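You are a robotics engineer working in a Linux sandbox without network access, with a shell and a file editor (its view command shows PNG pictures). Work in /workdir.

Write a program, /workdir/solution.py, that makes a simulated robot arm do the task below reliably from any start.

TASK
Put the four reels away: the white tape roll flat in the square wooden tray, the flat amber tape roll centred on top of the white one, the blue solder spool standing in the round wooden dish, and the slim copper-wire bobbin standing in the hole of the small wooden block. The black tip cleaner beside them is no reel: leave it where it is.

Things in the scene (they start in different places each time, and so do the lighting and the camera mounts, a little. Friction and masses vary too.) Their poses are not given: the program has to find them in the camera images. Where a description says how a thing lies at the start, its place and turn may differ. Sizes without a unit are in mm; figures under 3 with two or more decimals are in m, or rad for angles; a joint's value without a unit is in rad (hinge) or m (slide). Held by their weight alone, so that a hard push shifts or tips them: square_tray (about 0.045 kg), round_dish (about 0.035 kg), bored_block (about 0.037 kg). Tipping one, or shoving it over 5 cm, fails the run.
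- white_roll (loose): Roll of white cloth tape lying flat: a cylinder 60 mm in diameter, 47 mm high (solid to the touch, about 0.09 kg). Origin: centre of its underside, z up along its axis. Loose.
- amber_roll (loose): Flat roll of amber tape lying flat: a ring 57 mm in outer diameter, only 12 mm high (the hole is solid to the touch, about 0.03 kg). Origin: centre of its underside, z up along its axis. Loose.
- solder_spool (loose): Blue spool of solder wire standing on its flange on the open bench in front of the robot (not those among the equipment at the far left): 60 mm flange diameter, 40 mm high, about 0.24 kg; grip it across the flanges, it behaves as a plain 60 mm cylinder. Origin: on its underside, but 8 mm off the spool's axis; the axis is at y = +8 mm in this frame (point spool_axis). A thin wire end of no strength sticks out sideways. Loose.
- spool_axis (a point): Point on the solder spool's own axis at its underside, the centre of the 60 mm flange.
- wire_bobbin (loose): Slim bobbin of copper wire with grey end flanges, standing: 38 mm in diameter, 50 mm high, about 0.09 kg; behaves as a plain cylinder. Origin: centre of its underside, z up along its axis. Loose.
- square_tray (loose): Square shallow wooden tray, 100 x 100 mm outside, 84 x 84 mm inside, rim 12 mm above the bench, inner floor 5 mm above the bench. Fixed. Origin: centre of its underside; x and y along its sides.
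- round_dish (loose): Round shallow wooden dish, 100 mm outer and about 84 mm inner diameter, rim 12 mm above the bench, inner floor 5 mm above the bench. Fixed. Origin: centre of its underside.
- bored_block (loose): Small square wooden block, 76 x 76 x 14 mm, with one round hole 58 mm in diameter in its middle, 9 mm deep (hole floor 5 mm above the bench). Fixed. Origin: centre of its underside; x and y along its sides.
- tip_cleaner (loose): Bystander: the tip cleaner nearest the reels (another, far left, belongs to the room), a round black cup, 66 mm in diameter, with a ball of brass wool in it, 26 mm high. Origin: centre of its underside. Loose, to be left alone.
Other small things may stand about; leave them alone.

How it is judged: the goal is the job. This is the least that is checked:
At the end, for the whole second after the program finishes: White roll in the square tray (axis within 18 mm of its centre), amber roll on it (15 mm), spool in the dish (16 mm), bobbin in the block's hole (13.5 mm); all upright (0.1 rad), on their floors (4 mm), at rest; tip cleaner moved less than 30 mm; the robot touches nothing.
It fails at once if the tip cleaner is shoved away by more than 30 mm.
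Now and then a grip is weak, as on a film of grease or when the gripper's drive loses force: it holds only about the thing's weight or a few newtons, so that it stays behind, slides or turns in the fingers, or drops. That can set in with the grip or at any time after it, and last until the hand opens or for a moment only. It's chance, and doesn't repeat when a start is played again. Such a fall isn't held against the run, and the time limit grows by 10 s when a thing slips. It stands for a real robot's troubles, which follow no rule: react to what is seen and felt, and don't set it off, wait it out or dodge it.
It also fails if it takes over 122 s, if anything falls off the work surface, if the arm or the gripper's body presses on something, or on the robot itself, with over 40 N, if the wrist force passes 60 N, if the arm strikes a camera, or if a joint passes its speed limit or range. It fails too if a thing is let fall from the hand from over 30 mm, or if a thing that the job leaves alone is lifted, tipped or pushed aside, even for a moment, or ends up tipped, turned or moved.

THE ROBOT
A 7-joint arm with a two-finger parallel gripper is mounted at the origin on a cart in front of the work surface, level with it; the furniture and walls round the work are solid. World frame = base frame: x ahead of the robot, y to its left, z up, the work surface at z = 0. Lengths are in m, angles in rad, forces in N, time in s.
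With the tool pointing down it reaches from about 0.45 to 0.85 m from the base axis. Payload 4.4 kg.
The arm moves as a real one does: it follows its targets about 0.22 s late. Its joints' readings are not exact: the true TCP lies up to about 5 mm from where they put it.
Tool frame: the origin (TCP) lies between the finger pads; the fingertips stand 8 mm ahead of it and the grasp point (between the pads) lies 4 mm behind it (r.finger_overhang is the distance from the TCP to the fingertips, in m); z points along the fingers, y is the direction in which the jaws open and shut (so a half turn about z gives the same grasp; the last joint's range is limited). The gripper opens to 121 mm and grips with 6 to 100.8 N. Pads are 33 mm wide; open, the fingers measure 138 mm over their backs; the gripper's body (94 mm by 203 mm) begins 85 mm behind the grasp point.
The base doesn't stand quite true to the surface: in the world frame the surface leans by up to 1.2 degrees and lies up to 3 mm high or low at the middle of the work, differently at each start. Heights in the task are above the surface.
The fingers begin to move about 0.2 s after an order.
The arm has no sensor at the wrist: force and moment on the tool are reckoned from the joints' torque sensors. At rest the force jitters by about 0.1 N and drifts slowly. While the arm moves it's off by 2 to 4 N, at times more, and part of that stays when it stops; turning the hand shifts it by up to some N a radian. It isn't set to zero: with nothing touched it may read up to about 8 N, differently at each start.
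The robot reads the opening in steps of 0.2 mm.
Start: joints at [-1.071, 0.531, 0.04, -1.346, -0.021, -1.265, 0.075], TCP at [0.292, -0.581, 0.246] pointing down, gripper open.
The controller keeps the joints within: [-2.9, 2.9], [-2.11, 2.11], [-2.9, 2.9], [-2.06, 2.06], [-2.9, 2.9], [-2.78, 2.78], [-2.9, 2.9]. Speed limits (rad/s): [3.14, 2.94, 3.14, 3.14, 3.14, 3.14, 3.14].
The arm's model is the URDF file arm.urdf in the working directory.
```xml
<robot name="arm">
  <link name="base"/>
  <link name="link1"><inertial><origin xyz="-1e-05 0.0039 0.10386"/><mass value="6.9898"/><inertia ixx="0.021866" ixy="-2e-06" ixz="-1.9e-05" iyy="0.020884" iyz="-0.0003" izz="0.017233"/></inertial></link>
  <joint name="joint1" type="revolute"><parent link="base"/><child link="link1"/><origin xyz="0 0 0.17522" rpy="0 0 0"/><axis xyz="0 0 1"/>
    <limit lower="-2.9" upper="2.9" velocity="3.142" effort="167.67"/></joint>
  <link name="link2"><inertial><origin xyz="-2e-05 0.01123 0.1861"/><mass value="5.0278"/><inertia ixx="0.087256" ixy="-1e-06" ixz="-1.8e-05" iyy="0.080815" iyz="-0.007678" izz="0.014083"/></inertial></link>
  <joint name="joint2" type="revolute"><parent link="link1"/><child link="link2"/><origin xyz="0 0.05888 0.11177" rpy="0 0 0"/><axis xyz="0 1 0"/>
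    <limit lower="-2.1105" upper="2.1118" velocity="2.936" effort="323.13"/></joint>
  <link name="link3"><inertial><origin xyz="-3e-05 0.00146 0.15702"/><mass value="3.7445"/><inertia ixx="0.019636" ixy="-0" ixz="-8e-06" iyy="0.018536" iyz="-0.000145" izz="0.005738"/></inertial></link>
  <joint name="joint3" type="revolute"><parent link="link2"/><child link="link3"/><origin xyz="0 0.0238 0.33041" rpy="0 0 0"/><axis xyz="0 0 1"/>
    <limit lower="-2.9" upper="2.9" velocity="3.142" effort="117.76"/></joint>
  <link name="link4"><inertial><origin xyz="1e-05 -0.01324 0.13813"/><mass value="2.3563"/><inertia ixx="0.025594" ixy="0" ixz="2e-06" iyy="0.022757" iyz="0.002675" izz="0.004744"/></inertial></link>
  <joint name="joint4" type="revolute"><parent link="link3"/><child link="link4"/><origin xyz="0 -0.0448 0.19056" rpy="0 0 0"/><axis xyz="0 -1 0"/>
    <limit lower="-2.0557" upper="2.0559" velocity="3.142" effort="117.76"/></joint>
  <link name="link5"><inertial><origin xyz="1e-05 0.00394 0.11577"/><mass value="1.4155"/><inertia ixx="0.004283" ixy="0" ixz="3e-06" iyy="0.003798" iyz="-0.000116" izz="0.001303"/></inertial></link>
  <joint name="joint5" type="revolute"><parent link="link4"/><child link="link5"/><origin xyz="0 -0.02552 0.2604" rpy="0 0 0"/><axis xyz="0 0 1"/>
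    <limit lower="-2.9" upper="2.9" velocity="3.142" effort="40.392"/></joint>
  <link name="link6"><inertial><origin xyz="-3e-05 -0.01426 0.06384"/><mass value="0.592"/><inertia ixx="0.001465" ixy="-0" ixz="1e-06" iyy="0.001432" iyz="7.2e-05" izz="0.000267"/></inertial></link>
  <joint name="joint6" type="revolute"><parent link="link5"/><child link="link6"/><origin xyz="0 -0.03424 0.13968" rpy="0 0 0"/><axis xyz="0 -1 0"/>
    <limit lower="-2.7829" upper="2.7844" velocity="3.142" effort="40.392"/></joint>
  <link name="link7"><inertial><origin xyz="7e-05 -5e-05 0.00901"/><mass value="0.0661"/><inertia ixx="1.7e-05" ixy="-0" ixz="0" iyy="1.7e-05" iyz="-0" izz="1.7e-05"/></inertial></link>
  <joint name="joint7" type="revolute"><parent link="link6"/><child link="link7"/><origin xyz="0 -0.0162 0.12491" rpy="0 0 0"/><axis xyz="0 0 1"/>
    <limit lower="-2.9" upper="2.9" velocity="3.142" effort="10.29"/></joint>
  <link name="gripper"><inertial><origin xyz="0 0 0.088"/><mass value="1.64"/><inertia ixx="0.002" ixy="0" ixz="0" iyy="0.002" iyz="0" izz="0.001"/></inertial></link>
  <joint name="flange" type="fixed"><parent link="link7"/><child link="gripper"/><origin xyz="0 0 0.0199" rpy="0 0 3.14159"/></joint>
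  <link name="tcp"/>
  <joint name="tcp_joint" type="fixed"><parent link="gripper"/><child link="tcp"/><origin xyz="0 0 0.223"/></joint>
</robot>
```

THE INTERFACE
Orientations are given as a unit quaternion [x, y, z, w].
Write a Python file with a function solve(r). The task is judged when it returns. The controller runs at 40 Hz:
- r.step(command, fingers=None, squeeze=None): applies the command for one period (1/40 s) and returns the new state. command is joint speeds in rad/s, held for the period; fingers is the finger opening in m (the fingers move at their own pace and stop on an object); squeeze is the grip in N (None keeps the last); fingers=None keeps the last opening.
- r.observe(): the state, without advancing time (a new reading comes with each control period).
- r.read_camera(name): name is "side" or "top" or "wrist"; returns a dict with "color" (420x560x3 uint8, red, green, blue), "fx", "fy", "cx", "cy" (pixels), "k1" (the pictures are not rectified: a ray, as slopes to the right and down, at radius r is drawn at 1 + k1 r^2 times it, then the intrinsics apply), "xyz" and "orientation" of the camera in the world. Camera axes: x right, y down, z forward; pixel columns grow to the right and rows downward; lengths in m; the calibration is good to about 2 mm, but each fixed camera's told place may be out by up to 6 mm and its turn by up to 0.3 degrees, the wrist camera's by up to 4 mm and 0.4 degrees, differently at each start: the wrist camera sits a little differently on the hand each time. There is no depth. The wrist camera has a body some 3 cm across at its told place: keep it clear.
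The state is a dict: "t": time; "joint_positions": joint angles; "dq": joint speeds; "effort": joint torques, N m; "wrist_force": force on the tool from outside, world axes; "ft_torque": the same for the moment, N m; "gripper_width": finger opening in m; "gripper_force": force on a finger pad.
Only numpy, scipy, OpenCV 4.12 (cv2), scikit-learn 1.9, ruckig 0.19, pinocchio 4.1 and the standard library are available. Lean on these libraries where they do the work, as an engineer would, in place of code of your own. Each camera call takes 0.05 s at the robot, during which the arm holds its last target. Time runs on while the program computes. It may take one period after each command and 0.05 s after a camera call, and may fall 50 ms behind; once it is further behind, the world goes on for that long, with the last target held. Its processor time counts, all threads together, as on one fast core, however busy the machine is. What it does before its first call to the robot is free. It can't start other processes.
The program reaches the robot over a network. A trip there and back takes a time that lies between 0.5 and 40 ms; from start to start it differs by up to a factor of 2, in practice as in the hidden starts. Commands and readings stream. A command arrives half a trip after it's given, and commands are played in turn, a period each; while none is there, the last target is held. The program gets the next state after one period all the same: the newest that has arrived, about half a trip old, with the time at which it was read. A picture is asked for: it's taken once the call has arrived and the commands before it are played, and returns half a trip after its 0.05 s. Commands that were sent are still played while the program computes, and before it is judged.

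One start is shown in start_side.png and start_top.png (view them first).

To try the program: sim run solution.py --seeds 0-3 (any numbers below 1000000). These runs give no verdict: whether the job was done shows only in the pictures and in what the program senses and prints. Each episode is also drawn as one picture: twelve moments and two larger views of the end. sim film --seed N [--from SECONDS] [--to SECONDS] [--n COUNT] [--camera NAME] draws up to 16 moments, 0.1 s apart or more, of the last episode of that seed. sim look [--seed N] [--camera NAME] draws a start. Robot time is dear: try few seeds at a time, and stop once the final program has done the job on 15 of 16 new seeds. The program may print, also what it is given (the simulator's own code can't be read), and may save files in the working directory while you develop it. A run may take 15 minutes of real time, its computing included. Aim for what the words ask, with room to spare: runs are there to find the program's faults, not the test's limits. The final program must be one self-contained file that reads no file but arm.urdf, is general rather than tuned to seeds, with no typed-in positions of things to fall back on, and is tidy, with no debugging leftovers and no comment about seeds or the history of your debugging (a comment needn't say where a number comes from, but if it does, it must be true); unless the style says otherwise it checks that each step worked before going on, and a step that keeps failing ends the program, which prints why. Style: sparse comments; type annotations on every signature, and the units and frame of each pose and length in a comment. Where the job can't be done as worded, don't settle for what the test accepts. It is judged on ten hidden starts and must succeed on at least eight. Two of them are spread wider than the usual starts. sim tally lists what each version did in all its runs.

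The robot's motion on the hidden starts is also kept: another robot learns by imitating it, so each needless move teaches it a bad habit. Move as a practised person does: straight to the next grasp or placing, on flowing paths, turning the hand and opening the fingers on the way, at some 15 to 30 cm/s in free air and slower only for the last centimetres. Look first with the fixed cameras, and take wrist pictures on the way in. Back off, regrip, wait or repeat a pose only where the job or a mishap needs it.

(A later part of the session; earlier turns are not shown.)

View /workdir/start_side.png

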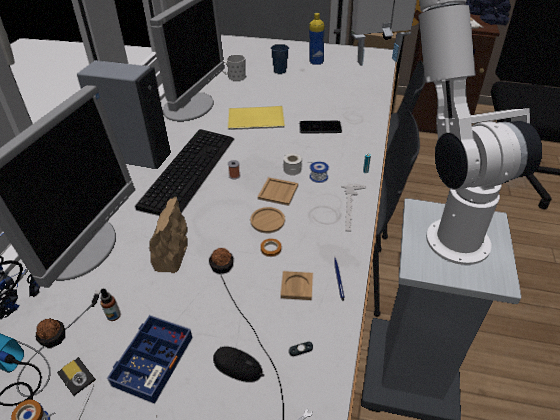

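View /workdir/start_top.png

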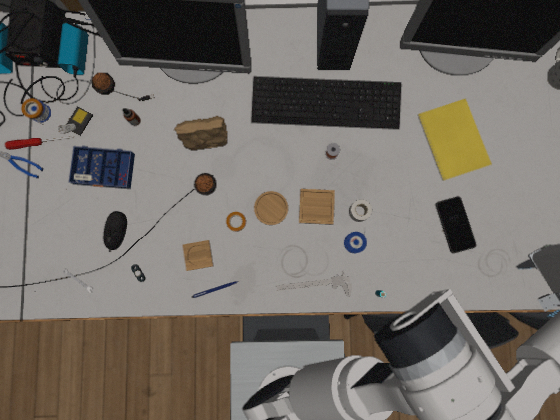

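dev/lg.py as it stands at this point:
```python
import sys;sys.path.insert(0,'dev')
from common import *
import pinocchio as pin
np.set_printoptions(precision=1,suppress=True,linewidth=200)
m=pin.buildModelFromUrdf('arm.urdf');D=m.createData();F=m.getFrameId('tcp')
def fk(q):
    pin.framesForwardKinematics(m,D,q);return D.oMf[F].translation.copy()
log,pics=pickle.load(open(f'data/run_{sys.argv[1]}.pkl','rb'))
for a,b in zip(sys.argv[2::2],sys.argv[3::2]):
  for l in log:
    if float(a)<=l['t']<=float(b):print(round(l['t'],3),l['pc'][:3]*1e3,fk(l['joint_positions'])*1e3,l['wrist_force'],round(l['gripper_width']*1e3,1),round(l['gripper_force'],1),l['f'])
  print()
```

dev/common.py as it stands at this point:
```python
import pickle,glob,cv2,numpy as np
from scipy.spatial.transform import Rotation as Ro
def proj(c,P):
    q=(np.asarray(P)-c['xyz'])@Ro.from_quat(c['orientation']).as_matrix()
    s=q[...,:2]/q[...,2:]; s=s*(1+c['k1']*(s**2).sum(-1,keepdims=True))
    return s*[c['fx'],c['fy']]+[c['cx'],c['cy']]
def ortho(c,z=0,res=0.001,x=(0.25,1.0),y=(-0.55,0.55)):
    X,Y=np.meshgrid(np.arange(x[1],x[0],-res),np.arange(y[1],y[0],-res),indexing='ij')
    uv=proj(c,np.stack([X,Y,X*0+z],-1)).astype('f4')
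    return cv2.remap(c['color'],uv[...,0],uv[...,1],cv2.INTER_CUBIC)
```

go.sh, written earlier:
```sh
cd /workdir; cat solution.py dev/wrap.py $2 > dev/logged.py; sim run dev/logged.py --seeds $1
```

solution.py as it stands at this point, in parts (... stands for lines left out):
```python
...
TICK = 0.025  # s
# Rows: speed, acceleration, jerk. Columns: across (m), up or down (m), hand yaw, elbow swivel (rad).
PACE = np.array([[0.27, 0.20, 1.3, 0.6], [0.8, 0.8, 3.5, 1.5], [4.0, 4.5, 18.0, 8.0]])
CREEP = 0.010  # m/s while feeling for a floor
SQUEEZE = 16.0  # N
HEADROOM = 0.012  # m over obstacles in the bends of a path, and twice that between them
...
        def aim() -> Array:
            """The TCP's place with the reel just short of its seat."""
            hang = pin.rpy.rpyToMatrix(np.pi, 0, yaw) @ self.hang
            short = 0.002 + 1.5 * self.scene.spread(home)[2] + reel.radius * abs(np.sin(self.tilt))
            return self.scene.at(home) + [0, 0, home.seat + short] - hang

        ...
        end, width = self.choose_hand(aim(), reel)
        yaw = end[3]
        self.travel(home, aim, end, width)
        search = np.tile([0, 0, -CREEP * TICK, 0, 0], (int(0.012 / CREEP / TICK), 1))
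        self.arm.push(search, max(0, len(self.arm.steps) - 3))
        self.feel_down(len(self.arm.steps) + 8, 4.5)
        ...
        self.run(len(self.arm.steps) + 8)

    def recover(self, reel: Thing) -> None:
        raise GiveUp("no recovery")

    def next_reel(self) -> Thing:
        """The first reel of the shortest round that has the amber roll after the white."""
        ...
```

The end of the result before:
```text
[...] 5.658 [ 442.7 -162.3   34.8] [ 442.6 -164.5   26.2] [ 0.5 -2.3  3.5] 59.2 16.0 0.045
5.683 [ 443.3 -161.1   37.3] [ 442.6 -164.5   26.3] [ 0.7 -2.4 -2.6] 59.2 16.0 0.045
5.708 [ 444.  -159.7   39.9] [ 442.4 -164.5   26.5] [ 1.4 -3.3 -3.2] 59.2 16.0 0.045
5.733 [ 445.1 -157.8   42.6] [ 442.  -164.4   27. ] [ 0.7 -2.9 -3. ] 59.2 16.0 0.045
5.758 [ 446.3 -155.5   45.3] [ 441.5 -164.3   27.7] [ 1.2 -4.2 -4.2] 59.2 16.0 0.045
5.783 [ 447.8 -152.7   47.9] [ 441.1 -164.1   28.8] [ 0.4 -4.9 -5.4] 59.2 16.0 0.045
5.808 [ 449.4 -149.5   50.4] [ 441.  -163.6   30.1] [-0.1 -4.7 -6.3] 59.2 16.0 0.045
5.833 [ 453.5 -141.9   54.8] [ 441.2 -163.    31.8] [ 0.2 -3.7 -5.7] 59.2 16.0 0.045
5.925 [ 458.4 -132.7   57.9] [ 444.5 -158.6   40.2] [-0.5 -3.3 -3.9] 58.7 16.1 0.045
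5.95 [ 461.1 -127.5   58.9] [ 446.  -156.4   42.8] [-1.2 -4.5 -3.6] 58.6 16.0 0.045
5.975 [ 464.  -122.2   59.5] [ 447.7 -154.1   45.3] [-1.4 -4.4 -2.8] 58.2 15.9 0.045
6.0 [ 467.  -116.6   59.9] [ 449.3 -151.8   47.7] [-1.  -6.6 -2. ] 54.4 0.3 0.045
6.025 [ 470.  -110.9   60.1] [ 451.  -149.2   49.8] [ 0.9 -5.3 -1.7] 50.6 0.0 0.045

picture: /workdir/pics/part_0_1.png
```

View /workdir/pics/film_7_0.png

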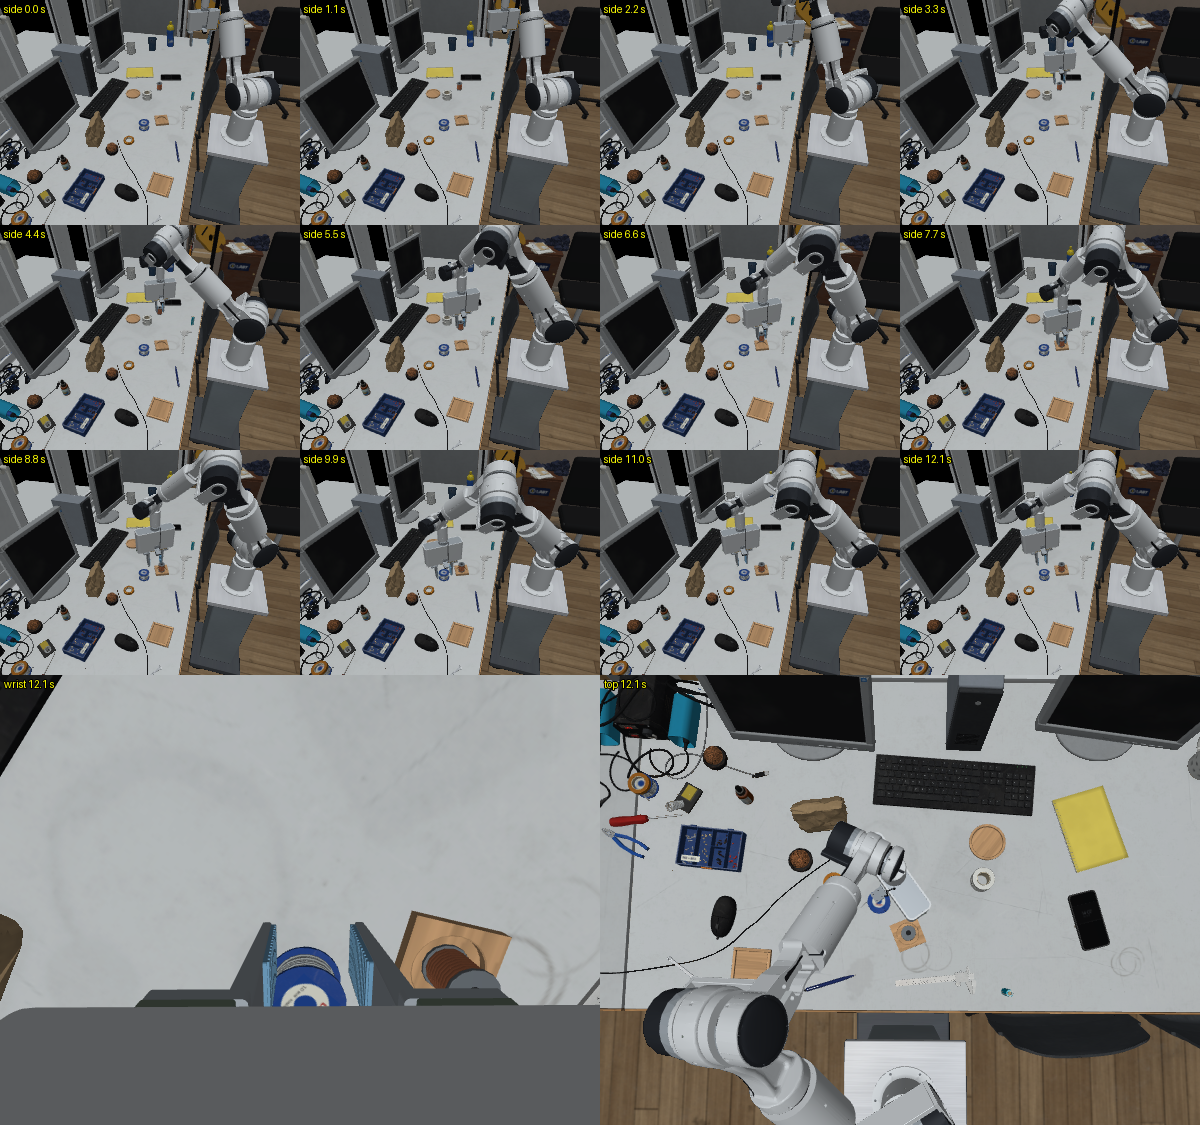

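```bash
cd /workdir; python3 - <<'E'
s=open('solution.py').read()
s=s.replace('CREEP = 0.010','CREEP = 0.005')
s=s.replace("short = 0.002 + 1.5 * self.scene.spread(home)[2]","short = 0.0005 + self.scene.spread(home)[2]")
s=s.replace("int(0.012 / CREEP / TICK)","int(0.006 / CREEP / TICK)")
s=s.replace('''        raise GiveUp("no recovery")
''','''        """Stop, go back over a reel that is not where it should be, and find it."""
        if self.held is reel:
            self.scene.put(reel, self.arm.tool()[:2, 3], 0.03)
        self.held = None
        if self.unchecked is reel:
            self.unchecked = None
        self.todo.add(reel)
        self.arm.brake()
        self.arm.fingers = 2 * reel.radius + 0.024
        for height in (0.08, 0.2):
            self.hover(self.scene.at(reel)[:2], height)
            view, _ = self.camera.take()
            if self.stands_home(view, reel):
                self.todo.remove(reel)
                return
            if self.find_upright(view, reel):
                return
        raise GiveUp(f"the {reel.name} is not to be found")

    def hover(self, place: Array, height: float) -> None:
        """Come to rest over place (x, y in m, world), the TCP at least at height (m, world)."""
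        start = self.arm.goal()
        radius = np.linalg.norm(place)
        place = place * np.clip(radius, np.interp(start[4], *INNER_REACH[::-1]), 0.78) / radius
        self.set_off(np.r_[place, height, start[3:]], self.arm.fingers)
        self.run(len(self.arm.steps) + 6)

    def find_upright(self, view: View, reel: Thing) -> bool:
        """Search a whole wrist picture for the reel's top face."""
        level = self.scene.bench_height(self.scene.at(reel)[:2])
        scores = likeness(reel, Plan(view, level + reel.height))
        for _ in range(3):
            place = Plan.cells[np.unravel_index(scores.argmax(), scores.shape)]
            scores[np.linalg.norm(Plan.cells - place, axis=-1) < 0.02] = 0
            fit = fit_thing(view, reel, np.r_[place, level], 0.0, 0.008)
            if fit and fit.support > 0.7:
                self.scene.put(reel, place + fit.values[:2], 0.003)
                self.scene.doubt(reel, np.array([0, 0, 0.003]))
                return True
        return False
''')
open('solution.py','w').write(s)
E
cat >> dev/wrap.py <<'E'
trace('find_upright',lambda s,a,o:(a[1].name,o,*lf(),s.scene.at(a[1])))
E
rm data/run_*; time sh dev/go.sh 0-5; for f in data/run_*.txt; do echo $f; grep -E "pick|place|stands|find|False \[.*\] [01]\.|feel_down True" $f; done
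```

```text
seed 0: ran (28.58 s, 0.93 s of it while the program computed)
  peaks (forces smoothed over 0.04 s; joint_speed as a share of its limit): {'wrist_N': 17.51, 'joint_speed': 0.24}
  printed:
    All four reels are put away.
    key 71536
seed 1: ran (28.91 s, 0.82 s of it while the program computed)
  peaks (forces smoothed over 0.04 s; joint_speed as a share of its limit): {'wrist_N': 12.01, 'joint_speed': 0.24}
  printed:
    All four reels are put away.
    key 93686
seed 2: ran (34.53 s, 0.98 s of it while the program computed)
  peaks (forces smoothed over 0.04 s; joint_speed as a share of its limit): {'wrist_N': 14.94, 'joint_speed': 0.24}
  printed:
    10.3 s: white roll: slipped out of the fingers
    13.6 s: white roll: slipped out of the fingers
    All four reels are put away.
    key 52152
seed 3: ran (30.46 s, 0.97 s of it while the program computed)
  peaks (forces smoothed over 0.04 s; joint_speed as a share of its limit): {'wrist_N': 11.93, 'joint_speed': 0.24}
  printed:
    All four reels are put away.
    key 44555
seed 4: ran (29.15 s, 0.79 s of it while the program computed)
  peaks (forces smoothed over 0.04 s; joint_speed as a share of its limit): {'wrist_N': 14.91, 'joint_speed': 0.37}
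  printed:
    All four reels are put away.
    key 88899
seed 5: ran (29.98 s, 0.81 s of it while the program computed)
  peaks (forces smoothed over 0.04 s; joint_speed as a share of its limit): {'wrist_N': 11.53, 'joint_speed': 0.23}
  printed:
    All four reels are put away.
    key 46630
seed 0 drawn, picture: /workdir/pics/film_13_0.png
seed 1 drawn, picture: /workdir/pics/film_13_1.png
seed 2 drawn, picture: /workdir/pics/film_13_2.png
seed 3 drawn, picture: /workdir/pics/film_13_3.png
seed 4 drawn, picture: /workdir/pics/film_13_4.png
seed 5 drawn, picture: /workdir/pics/film_13_5.png
6 run
data/run_44555.txt
3.56 p5 pick solder spool [-0.9  0.  25.9] 0.05904 16.0
7.07 p9 feel_down True [443.4  10.4  29.9]
7.34 p9 place solder spool underside-seat [ 0.6 -0.1  0.1]
7.95 p10 stands_home solder spool True [ 0.3 -0.   0.3  0. ] 0.98
9.84 p12 pick wire bobbin [-0.6  0.  25.9] 0.03776 16.0
12.67 p15 feel_down True [642.2 126.5  32.7]
12.92 p15 place wire bobbin underside-seat [ 0.8  0.1 -0.3]
13.60 p16 stands_home wire bobbin True [ 0.4  0.3 -4.1  0. ] 0.96
15.84 p18 pick white roll [-0.8  0.  25.9] 0.05840000000000001 16.0
19.43 p21 feel_down True [391.2 288.5  28.1]
19.70 p21 place white roll underside-seat [0.4 0.4 0.5]
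20.37 p22 stands_home white roll True [-0.2  0.4  0.7 -0. ] 0.97
23.68 p24 pick amber roll [-0.8  0.  11.9] 0.05584000000000001 16.0
27.57 p27 feel_down True [392.  288.8  60.7]
27.85 p27 place amber roll underside-seat [ 0.4  0.3 -1.2]
28.69 p28 stands_home amber roll True [-0.2  0.1 -1.2  0. ] 1.0
data/run_46630.txt
4.41 p6 pick white roll [-0.4  0.  25.6] 0.05840000000000001 16.0
7.13 p9 feel_down True [661.  -28.2  31.5]
7.41 p9 place white roll underside-seat [ 0.4 -0.3  0.6]
8.07 p10 stands_home white roll True [ 1.  -1.1  1.9 -0. ] 0.98
10.45 p13 pick wire bobbin [-0.2  0.  25.6] 0.0376 16.0
13.52 p16 feel_down True [ 682.  -183.7   27.2]
13.77 p16 place wire bobbin underside-seat [ 0.1 -0.3 -1.6]
14.46 p17 stands_home wire bobbin True [ 0.6 -0.8 -3.   0. ] 1.0
16.04 p19 pick solder spool [-0.3  0.  25.7] 0.05904 16.0
18.95 p22 feel_down True [458.8 -83.1  28.9]
19.23 p22 place solder spool underside-seat [ 0.2  0.  -1.5]
19.86 p23 stands_home solder spool True [ 1.2 -0.7 -0.4  0. ] 0.98
23.47 p26 pick amber roll [-0.2  0.  11.7] 0.05568000000000001 16.0
27.22 p29 feel_down True [660.1 -28.   62.2]
27.49 p29 place amber roll underside-seat [ 0.1 -0.3 -2.3]
28.33 p30 stands_home amber roll True [ 0.2 -0.3 -1.4  0. ] 1.0
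data/run_52152.txt
3.67 p5 pick solder spool [-0.4  0.  25.8] 0.05904 16.0
6.93 p9 feel_down True [422.5 -63.5  29.5]
7.21 p9 place solder spool underside-seat [ 0.3 -0.2  1.3]
7.85 p10 stands_home solder spool True [ 0.7 -0.9  2.1  0. ] 0.98
9.76 p12 pick white roll [-0.3  0.  25.8] 0.05856000000000001 16.0
11.43 p14 stands_home white roll False nofit
11.50 p14 find_upright white roll True [ 1.   0.3  1.7 -0. ] 0.85 [ 628.  -143.7   -2.4]
12.97 p17 pick white roll [-0.1  0.  25.7] 0.05840000000000001 16.0
14.65 p19 stands_home white roll False nofit
14.73 p19 find_upright white roll True [ 1.8  0.5  1.7 -0. ] 0.85 [ 628.8 -134.5   -2.2]
16.23 p22 pick white roll [-0.3  0.  25.8] 0.05840000000000001 16.0
20.29 p26 feel_down True [471.3 311.1  35.5]
20.57 p26 place white roll underside-seat [0.3 0.1 1. ]
21.23 p27 stands_home white roll True [ 0.5 -0.1  2.5 -0. ] 1.0
22.96 p29 pick wire bobbin [-0.1  0.  25.7] 0.0376 16.0
25.15 p32 feel_down True [543.4 -11.8  29.9]
25.40 p32 place wire bobbin underside-seat [ 0.2 -0.2 -1. ]
26.08 p33 stands_home wire bobbin True [ 1.6 -1.2  0.3  0. ] 0.78
28.12 p35 pick amber roll [-0.3  0.  11.7] 0.05552000000000001 16.1
31.76 p38 feel_down True [471.2 310.9  66.5]
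32.03 p38 place amber roll underside-seat [ 0.1  0.  -1.2]
32.88 p39 stands_home amber roll True [ 0.3 -0.2  0.2  0. ] 0.97
data/run_71536.txt
3.67 p5 pick wire bobbin [-0.4  0.  25.8] 0.0376 16.0
7.23 p9 feel_down True [427.2  -7.1  33.8]
7.48 p9 place wire bobbin underside-seat [ 0.2 -0.1  0.1]
8.18 p10 stands_home wire bobbin True [ 0.  -0.3 -1.8  0. ] 0.78
9.73 p12 pick solder spool [-0.2  0.  25.7] 0.05904 16.0
12.53 p15 feel_down True [ 677.8 -221.7   30.6]
12.81 p15 place solder spool underside-seat [0.3 0.2 0.9]
13.45 p16 stands_home solder spool True [ 1.1 -0.8  1.5  0. ] 0.98
14.96 p18 pick white roll [-0.2  0.  25.6] 0.05840000000000001 16.0
19.57 p22 feel_down True [336.5 407.1  38. ]
19.85 p22 place white roll underside-seat [0.2 0.5 1.9]
20.52 p23 stands_home white roll True [-0.6  0.8  2.1 -0. ] 0.95
22.82 p25 pick amber roll [-0.1  0.  11.7] 0.05568000000000001 16.0
25.65 p28 feel_down True [337.3 406.6  70.3]
25.93 p28 place amber roll underside-seat [ 0.1 -0.  -1.1]
26.77 p29 stands_home amber roll True [ 0.  -0.3 -0.7  0. ] 1.0
data/run_88899.txt
4.89 p5 pick wire bobbin [-0.5  0.  26. ] 0.03776 16.0
7.53 p8 feel_down True [ 640.9 -287.8   33.4]
7.78 p8 place wire bobbin underside-seat [ 0.5 -0.2 -2. ]
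8.47 p9 stands_home wire bobbin True [ 1.7 -1.7 -3.1  0. ] 1.0
11.39 p12 pick white roll [-0.6  0.  25.8] 0.05856000000000001 15.9
13.93 p15 feel_down True [ 443.7 -208.1   37.4]
14.20 p15 place white roll underside-seat [ 0.6 -0.2  0.5]
14.87 p16 stands_home white roll True [ 1.5 -1.1  2.5 -0. ] 0.97
16.39 p18 pick solder spool [-0.6  0.  25.7] 0.05904 16.0
20.01 p22 feel_down True [415.7 252.5  35.7]
20.28 p22 place solder spool underside-seat [0.5 0.2 0. ]
20.92 p23 stands_home solder spool True [ 1.7 -0.4  1.1  0. ] 0.97
22.68 p25 pick amber roll [-0.7  0.  11.9] 0.05552000000000001 16.0
26.66 p28 place amber roll underside-seat [ 0.5 -0.3 -3.3]
27.50 p29 stands_home amber roll True [ 0.4 -0.2 -2.3  0. ] 0.99
data/run_93686.txt
5.09 p6 pick solder spool [-0.8  0.  26.1] 0.0592 16.0
7.19 p9 feel_down True [521.5 -18.3  29.6]
7.47 p9 place solder spool underside-seat [ 1.  -0.   1.5]
8.08 p10 stands_home solder spool True [ 2.2 -1.4  2.4 -0. ] 0.98
9.84 p12 pick wire bobbin [-0.9  0.  26.2] 0.0376 16.0
12.28 p15 feel_down True [648.7 -23.7  28.5]
12.56 p15 place wire bobbin underside-seat [ 1.2 -0.2  0.7]
13.25 p16 stands_home wire bobbin True [ 3.1 -1.8  0.6  0. ] 0.79
15.06 p18 pick white roll [-0.9  0.  26.4] 0.05872 16.0
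19.89 p22 feel_down True [381.5 374.5  33.4]
20.17 p22 place white roll underside-seat [0.5 0.7 1.7]
20.83 p23 stands_home white roll True [ 2.5 -0.3  3.3 -0. ] 0.98
23.13 p25 pick amber roll [-0.5  0.  12.1] 0.05568000000000001 16.1
26.13 p28 feel_down True [383.7 374.4  65.3]
26.41 p28 place amber roll underside-seat [ 0.5  0.6 -1.1]
27.25 p29 stands_home amber roll True [ 0.6  0.1 -0.5  0. ] 0.98

real	2m16.532s
user	0m0.054s
sys	0m0.033s
```

View /workdir/pics/film_13_2.png

```bash
cd /workdir; python3 dev/lg.py 52152 9.7 10.4 12.9 13.7; cat data/run_88899.txt | cut -c1-130 | sed -n '9,200p'
cat > dev/plot.py <<'E'
import sys;sys.path.insert(0,'dev')
from common import *
import pinocchio as pin
m=pin.buildModelFromUrdf('arm.urdf');D=m.createData();F=m.getFrameId('tcp')
def fk(q):
    pin.framesForwardKinematics(m,D,q);return D.oMf[F].translation.copy()
o=[]
for k in sys.argv[1:]:
    log,pics=pickle.load(open(f'data/run_{k}.pkl','rb'))
    t=np.array([l['t'] for l in log]);P=np.array([fk(l['joint_positions']) for l in log]);v=np.linalg.norm(np.diff(P,axis=0),axis=1)/np.diff(t)
    im=np.full((380,2000,3),255,np.uint8);sc=2000/t[-1]
    def pl(x,y,c):cv2.polylines(im,[np.int32(np.c_[x*sc,370-y])],False,c,1,cv2.LINE_AA)
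    for y in(0,100,200,300):pl(t[[0,-1]],np.array([y,y]),(220,220,220))
    for p in pics[:-1]:pl(np.array([p['state']['t']]*2),np.array([340,360]),(0,0,0))
    pl(t[1:],v*1000,(200,0,0));pl(t,P[:,2]*2000,(0,0,220));pl(t,np.array([l['gripper_width'] for l in log])*1000,(0,160,0));o.append(im)
    d=np.diff(t);print(k,d[d>.03].round(3))
cv2.imwrite('m.png',np.vstack(o))
E
python3 dev/plot.py 88899 52152 46630
```

View /workdir/m.png

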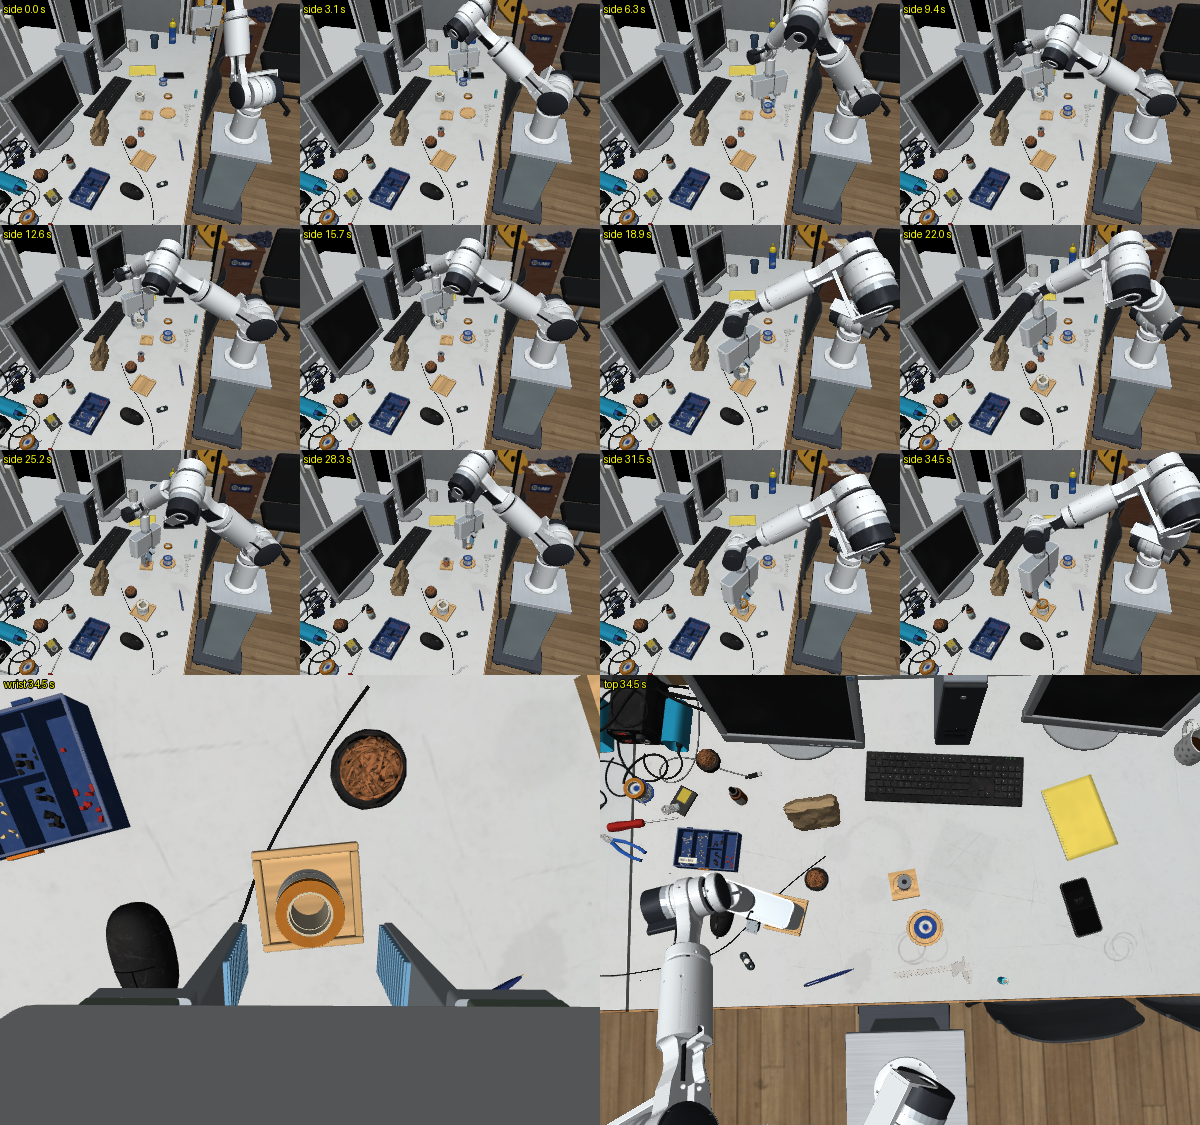

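```text
9.708 [ 629.8 -155.2   22.5] [ 630.1 -155.3   23.3] [-0.7 -0.7 -0.2] 58.6 16.0 0.045
9.733 [ 629.8 -155.2   22.5] [ 630.1 -155.3   23.3] [-0.8 -0.2  0.6] 58.6 16.0 0.045
9.758 [ 629.8 -155.2   22.5] [ 630.1 -155.3   23.3] [-1.  -0.1  0.3] 58.6 16.0 0.045
9.783 [ 629.8 -155.2   22.5] [ 630.1 -155.3   23.3] [-1.  -0.1  0.5] 58.6 16.0 0.045
9.808 [ 629.8 -155.2   22.6] [ 630.1 -155.3   23.3] [-1.1  0.2  1.1] 58.6 16.0 0.045
9.833 [ 629.8 -155.2   22.8] [ 630.1 -155.3   23.3] [-1.1  0.3  2.1] 58.6 16.0 0.045
9.858 [ 629.8 -155.2   23.2] [ 630.1 -155.3   23.3] [-1.   0.5  2.5] 58.6 16.0 0.045
9.883 [ 629.7 -155.2   23.9] [ 630.1 -155.3   23.2] [ 0.2 -1.3 -2.5] 58.6 16.0 0.045
9.908 [ 629.7 -155.    24.9] [ 630.  -155.3   23.2] [-0.9 -1.4 -3.4] 58.7 7.3 0.045
9.933 [ 629.5 -154.6   26.3] [ 630.  -155.4   23.1] [-0.7 -1.3 -3.4] 58.7 5.3 0.045
9.958 [ 629.3 -154.    28.1] [ 630.  -155.4   23.1] [-0.8 -1.2 -3.9] 58.7 4.8 0.045
9.983 [ 629.  -153.1   30.4] [ 630.  -155.4   23. ] [-0.7 -1.2 -3.9] 58.7 4.6 0.045
10.008 [ 628.6 -151.9   33.2] [ 630.  -155.4   23.1] [-0.5 -1.2 -3.9] 58.7 4.5 0.045
10.033 [ 628.  -150.2   36.5] [ 629.9 -155.4   23.1] [-0.5 -0.5 -4.4] 58.7 4.5 0.045
10.058 [ 627.3 -148.1   40.2] [ 629.8 -155.6   23.4] [-0.  -0.8 -5.7] 58.7 4.5 0.045
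10.083 [ 626.4 -145.5   44.3] [ 629.5 -155.7   24. ] [ 0.4 -1.3 -7.1] 58.7 4.5 0.045
10.108 [ 625.4 -142.4   48.6] [ 629.  -155.7   25. ] [ 0.4 -2.2 -7.3] 58.7 4.5 0.045
10.133 [ 624.2 -138.8   53.2] [ 628.5 -155.4   26.3] [ 1.  -2.5 -7.6] 58.7 4.5 0.045
10.158 [ 621.3 -130.3   62.8] [ 628.  -154.8   28.1] [ 0.5 -1.5 -7.6] 58.6 4.5 0.045
10.25 [ 617.8 -120.1   72.5] [ 625.7 -149.4   38.5] [-0.3 -3.7 -8.3] 58.4 4.5 0.045
10.275 [ 615.8 -114.4   77.2] [ 624.9 -146.8   42.4] [-0.2 -2.1 -7.1] 58.4 4.5 0.045
10.3 [ 613.8 -108.5   81.8] [ 624.4 -143.9   46.4] [ 0.5 -1.9 -6.4] 58.2 4.5 0.045
10.325 [ 611.7 -102.4   86.2] [ 623.9 -141.    50.4] [ 0.5 -2.7 -6.4] 56.6 0.0 0.045
10.35 [609.6 -96.1  90.2] [ 623.3 -137.9   54.3] [ 0.5 -3.4 -6.8] 51.8 0.0 0.045
10.375 [607.4 -89.7  93.9] [ 622.4 -134.4   58.4] [ 0.5 -3.1 -6.2] 49.1 0.0 0.08399999999999999
10.4 [605.5 -84.2  97.2] [ 621.2 -130.4   62.5] [ 0.7 -3.2 -6.5] 47.4 0.0 0.08399999999999999

12.9 [ 628.  -143.7   23.8] [ 628.4 -143.5   24.6] [-0.8 -1.6 -3.8] 59.4 0.0 0.045
12.925 [ 628.  -143.7   23.8] [ 628.4 -143.5   24.6] [-0.7 -1.6  0.1] 58.4 16.0 0.045
12.95 [ 628.  -143.7   23.8] [ 628.4 -143.5   24.5] [-0.6 -1.3  1.7] 58.4 16.0 0.045
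12.975 [ 628.  -143.7   23.8] [ 628.4 -143.5   24.5] [-0.9 -1.1  1.5] 58.4 16.0 0.045
13.0 [ 628.  -143.7   23.9] [ 628.4 -143.5   24.5] [-0.6 -1.2  1.5] 58.4 16.0 0.045
13.025 [ 628.  -143.7   23.9] [ 628.4 -143.5   24.5] [-0.7 -1.1  1.6] 58.4 16.0 0.045
13.05 [ 628.  -143.7   24.1] [ 628.4 -143.5   24.5] [-0.6 -0.9  2. ] 58.4 16.0 0.045
13.075 [ 628.  -143.7   24.5] [ 628.4 -143.5   24.5] [-0.6 -1.1  2.7] 58.4 16.0 0.045
13.1 [ 628.  -143.6   25.2] [ 628.4 -143.5   24.5] [-0.7 -0.9  2.7] 58.4 16.0 0.045
13.125 [ 627.9 -143.4   26.2] [ 628.4 -143.5   24.4] [-1.  -1.9 -4. ] 58.6 8.9 0.045
13.15 [ 627.8 -143.1   27.5] [ 628.4 -143.5   24.4] [-0.8 -1.9 -3. ] 58.6 5.3 0.045
13.175 [ 627.6 -142.5   29.3] [ 628.3 -143.5   24.3] [-1.1 -1.8 -3.7] 58.6 4.4 0.045
13.2 [ 627.3 -141.6   31.6] [ 628.3 -143.5   24.3] [-1.2 -1.7 -3.8] 58.6 4.1 0.045
13.225 [ 626.9 -140.4   34.4] [ 628.3 -143.5   24.3] [-1.1 -1.8 -3.8] 58.6 4.0 0.045
13.25 [ 626.3 -138.8   37.6] [ 628.3 -143.5   24.4] [-0.9 -1.3 -4.1] 58.6 4.0 0.045
13.275 [ 625.6 -136.7   41.2] [ 628.2 -143.6   24.7] [ 0.  -0.8 -4.9] 58.6 4.0 0.045
13.3 [ 624.7 -134.1   45.2] [ 627.9 -143.8   25.2] [ 0.2 -1.6 -5.6] 58.4 4.0 0.045
13.325 [ 623.7 -131.1   49.5] [ 627.5 -143.7   26.2] [ 0.6 -2.3 -6.5] 58.4 4.0 0.045
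13.35 [ 622.5 -127.6   54. ] [ 627.  -143.4   27.5] [ 0.7 -2.7 -7.6] 58.4 4.0 0.045
13.375 [ 619.6 -119.3   63.5] [ 626.5 -142.8   29.2] [ 0.4 -3.2 -7.3] 58.4 4.0 0.045
13.458 [ 616.1 -109.2   73.1] [ 624.4 -138.3   38.2] [ 0.4 -3.6 -8. ] 58.4 4.0 0.045
13.483 [ 614.2 -103.7   77.7] [ 623.6 -135.9   42. ] [-0.2 -2.4 -6.7] 58.4 4.0 0.045
13.508 [612.2 -97.8  82.2] [ 623.  -133.1   45.9] [-1.  -2.3 -6.7] 58.2 4.0 0.045
13.533 [610.  -91.8  86.5] [ 622.4 -130.2   49.9] [-0.1 -2.6 -6.1] 57.6 2.2 0.045
13.558 [607.8 -85.5  90.5] [ 621.7 -127.    53.9] [ 1.2 -2.7 -7.3] 52.5 0.0 0.045
13.583 [605.6 -79.2  94.2] [ 620.8 -123.5   58.1] [ 1.  -3.7 -7. ] 49.4 0.0 0.08399999999999999
13.608 [603.7 -73.8  97.4] [ 619.6 -119.5   62.3] [ 0.9 -3.1 -6.6] 47.7 0.0 0.08399999999999999
13.633 [602.1 -69.3 100.2] [ 618.2 -115.    66.7] [ 1.1 -2.8 -5. ] 46.6 0.0 0.08399999999999999
13.658 [600.9 -65.8 102.7] [ 616.7 -110.2   71. ] [ 0.8 -2.8 -6.3] 45.9 0.0 0.08399999999999999
13.683 [600.  -63.5 104.9] [ 615.1 -105.1   75.3] [ 0.5 -2.  -6. ] 45.6 0.0 0.08399999999999999

0.97 p2 choose_hand wire bobbin [ 696.  -114.    25.  -974.  -506.4] 0.062
3.41 p4   sight wire bobbin True [ 2.9 -4.3  1.1  0. ] 0.89 [ 698.8 -118.     0.7] [2.  2.2 2.6]
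3.41 p4   sight bored block True [-0.2 -2.8  1.3 -5.2] 1.0 [ 638.  -284.7    1.5] [1.8 1.7 2.3]
3.41 p4   sight square tray True [-1.9 -1.8  0.3 -2.2] 0.94 [ 441.7 -206.9    1.4] [2.8 2.3 2.9]
3.99 p5   sight wire bobbin True [ 0.5  0.2 -0.2  0. ] 0.94 [ 699.  -118.4    1.1] [1.1 1.1 1.6]
3.99 p5   sight bored block True [ 0.3 -0.1  0.5  3.2] 1.0 [ 638.  -284.9    1.7] [1.4 1.4 1.7]
4.44 p5 feel_down False [ 698.5 -118.8   31.4]
4.74 p5 feel_down False [ 699.7 -118.5   27.3]
4.89 p5 pick wire bobbin [-0.5  0.  26. ] 0.03776 16.0
4.89 p5 choose_hand wire bobbin [ 638.3 -285.3   35.  -843.1 -506.4] 0.062
5.38 p6 check_held [ -2.2  -0.2   2.  -41.9] 1.0 [-2.7 -0.2 28. ] -0.042
5.38 p6   sight bored block True [ 0.7 -0.5 -0.5 -0.7] 0.96 [ 638.2 -285.     1.6] [1.2 1.2 1.5]
5.80 p7 check_held [-0.4  0.   0.1 -6.9] 1.0 [-3.1 -0.2 28.1] -0.049
5.80 p7   sight bored block True [ 0.7  0.1  1.3 -1.4] 1.0 [ 638.3 -285.     1.9] [1.  1.  1.3]
6.11 p8 check_held [-0.1 -0.   0.  -1.3] 1.0 [-3.2 -0.2 28.1] -0.05
6.11 p8   sight bored block True [ 0.6 -0.1  1.1 -2. ] 1.0 [ 638.5 -285.     2.1] [0.8 0.8 1.1]
7.53 p8 feel_down True [ 640.9 -287.8   33.4]
7.78 p8 place wire bobbin underside-seat [ 0.5 -0.2 -2. ]
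7.78 p8 choose_hand white roll [ 584.     4.    25.8 -712.2 -506.4] 0.08399999999999999
8.47 p9 stands_home wire bobbin True [ 1.7 -1.7 -3.1  0. ] 1.0
9.33 p10   sight square tray True [-1.7 -2.  -1.7  4.3] 0.85 [ 441.4 -207.7    1.4] [2.1 1.7 2.1]
10.05 p11   sight white roll True [ 0.2 -2.4  4.5 -0. ] 0.84 [583.6   1.7   2.7] [1.4 1.4 1.7]
10.05 p11   sight solder spool True [ 2.5  0.   5.6 -0. ] 0.66 [440.5 -90.1   3.9] [2.4 2.2 1.8]
10.05 p11   sight square tray True [-0.3  0.8 -0.   0.7] 1.0 [ 442.  -207.6    3.2] [1.8 1.5 1.8]
10.44 p12   sight white roll True [ 0.1 -0.3  1.5 -0. ] 0.82 [583.7   1.5   3.8] [1.  1.  1.4]
10.44 p12   sight solder spool True [1.3 0.2 3.3 0. ] 0.66 [440.8 -90.1   4.8] [1.9 1.6 1.6]
10.44 p12   sight square tray True [-0.1  0.8 -0.1  0.6] 1.0 [ 442.2 -207.4    3.7] [1.7 1.4 1.6]
10.92 p12 feel_down False [583.4   1.6  34. ]
11.22 p12 feel_down False [584.5   1.5  30.1]
11.39 p12 pick white roll [-0.6  0.  25.8] 0.05856000000000001 15.9
11.39 p12 choose_hand white roll [ 442.6 -207.8   36.7 -712.2 -506.4] 0.08399999999999999
11.85 p13 check_held [ -3.2  -0.2   1.8 -77.9] 0.72 [-3.8 -0.2 27.6] -0.078
12.54 p14 check_held [ -0.7   0.    0.6 -12.7] 0.73 [-4.5 -0.2 28.2] -0.091
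12.54 p14   sight square tray True [ 0.8  1.   3.9 -1.7] 0.91 [ 442.5 -207.1    4.6] [1.3 1.1 1.4]
12.90 p15 check_held [ 3.4 -0.1 -1.7 63.6] 0.98 [-1.1 -0.3 26.5] -0.027
12.90 p15   sight square tray True [ 0.2 -0.   3.1 -4. ] 0.98 [ 442.5 -207.     5.3] [1.  0.9 1.2]
13.93 p15 feel_down True [ 443.7 -208.1   37.4]
14.20 p15 place white roll underside-seat [ 0.6 -0.2  0.5]
14.20 p15 choose_hand solder spool [ 441.1  -90.    30.8 -712.2 -506.4] 0.08399999999999999
14.87 p16 stands_home white roll True [ 1.5 -1.1  2.5 -0. ] 0.97
14.87 p16   sight white roll True [-0.   0.   2.5 -0. ] 0.97 [ 443.8 -208.    11.2] [0.7 0.7 1.3]
15.08 p17   sight white roll True [-0.2  0.5  2.  -0. ] 0.99 [ 443.7 -207.8   11.7] [0.7 0.6 1.1]
15.47 p18   sight solder spool True [-1.7 -0.5 -1.9  0. ] 0.98 [440.4 -90.5   5.9] [1.1 1.1 1.1]
15.47 p18   sight white roll True [-0.8  1.6  0.9 -0. ] 0.98 [ 443.6 -207.6   11.6] [0.6 0.6 1. ]
15.92 p18 feel_down False [440.5 -90.4  36.7]
16.22 p18 feel_down False [441.3 -90.5  31.9]
16.39 p18 pick solder spool [-0.6  0.  25.7] 0.05904 16.0
16.39 p18 choose_hand solder spool [ 413.7  254.8   40.8 -450.4 -506.4] 0.08399999999999999
16.86 p19 check_held [ -1.3  -0.2   1.8 -32. ] 0.99 [-1.9 -0.2 27.5] -0.032
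16.86 p19   sight white roll True [-0.5  1.6 -0.7 -0. ] 0.98 [ 443.5 -207.5   11.4] [0.6 0.6 0.9]
17.93 p20 check_held [ 0.1 -0.   0.   1.7] 0.99 [-1.9 -0.2 27.6] -0.03
17.93 p20   sight amber roll True [-2.  -0.3 -5.1  0. ] 1.0 [570.3 188.7   2.1] [1.9 1.9 1.8]
18.64 p21 check_held [-0.2  0.   0.1 -3.5] 0.98 [-2.  -0.2 27.6] -0.034
18.64 p21   sight round dish True [ 0.8 -2.  -1.9  0. ] 1.0 [413.7 253.2   3.4] [1.2 1.1 1.7]
18.64 p21   sight amber roll True [-0.6 -0.4 -1.   0. ] 1.0 [570.1 188.5   1.3] [1.5 1.5 1.4]
18.96 p22 check_held [ 0.2 -0.  -0.2  2.8] 0.99 [-1.8 -0.2 27.5] -0.031
18.96 p22   sight round dish True [-0.1 -0.1 -0.5  0. ] 1.0 [413.7 253.2   3.1] [0.9 0.8 1.3]
18.96 p22   sight amber roll True [-0.3 -0.3 -0.9  0. ] 1.0 [570.  188.5   1.1] [1.2 1.2 1.2]
20.01 p22 feel_down True [415.7 252.5  35.7]
20.28 p22 place solder spool underside-seat [0.5 0.2 0. ]
20.28 p22 choose_hand amber roll [ 570.   188.5   12.1   73.2 -506.4] 0.081
20.92 p23 stands_home solder spool True [ 1.7 -0.4  1.1  0. ] 0.97
20.92 p23   sight amber roll True [-0.1 -0.2 -0.7  0. ] 1.0 [570.  188.4   1. ] [1.1 1.1 1.1]
21.31 p24   sight amber roll True [ 0.1  0.3 -1.5  0. ] 1.0 [570.  188.5   0.8] [0.9 0.9 1. ]
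21.73 p25   sight amber roll True [ 0.7  1.2  0.9 -0. ] 1.0 [570.2 189.    0.9] [0.8 0.8 0.9]
22.20 p25 feel_down False [569.8 189.3  18. ]
22.50 p25 feel_down False [570.8 189.6  13.1]
22.68 p25 pick amber roll [-0.7  0.  11.9] 0.05552000000000001 16.0
22.68 p25 choose_hand amber roll [ 444.3 -207.4   71.8 -188.6 -506.4] 0.081
23.16 p26 check_held [  1.    0.   -0.3 -29.3] 1.0 [ 0.3  0.  11.6] -0.029
24.48 p27 check_held [ 0.1 -0.  -0.1  2.9] 1.0 [ 0.4  0.  11.5] -0.026
24.48 p27   sight white roll True [ 0.4  2.7  1.  -0. ] 0.87 [ 443.5 -207.3   11.5] [0.6 0.5 0.9]
24.76 p28 check_held [-0.2 -0.   0.2 -5.6] 1.0 [ 0.2 -0.  11.7] -0.032
24.76 p28   sight white roll True [ 1.9  2.2  5.5 -0. ] 0.96 [ 443.6 -207.1   11.7] [0.5 0.5 0.8]
26.38 p28 feel_down False [ 443.8 -207.3   67.2]
26.66 p28 place amber roll underside-seat [ 0.5 -0.3 -3.3]
27.50 p29 stands_home amber roll True [ 0.4 -0.2 -2.3  0. ] 0.99
88899 [0.092 0.092 0.083 0.092 0.092 0.083 0.092 0.083 0.092 0.092 0.083 0.092
 0.083 0.092 0.092 0.083 0.092 0.092 0.092 0.092 0.083 0.092 0.092 0.083
 0.092 0.083 0.092]
52152 [0.092 0.083 0.083 0.083 0.083 0.083 0.092 0.092 0.092 0.092 0.092 0.15
 0.083 0.083 0.083 0.083 0.175 0.092 0.092 0.092 0.083 0.083 0.083 0.083
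 0.083 0.092 0.092 0.092 0.092 0.083 0.083 0.083 0.083 0.083 0.083 0.092
 0.092]
46630 [0.083 0.083 0.092 0.092 0.092 0.092 0.092 0.092 0.083 0.083 0.083 0.083
 0.092 0.092 0.092 0.092 0.092 0.092 0.083 0.083 0.083 0.083 0.083 0.092
 0.092 0.092 0.092 0.092]
```

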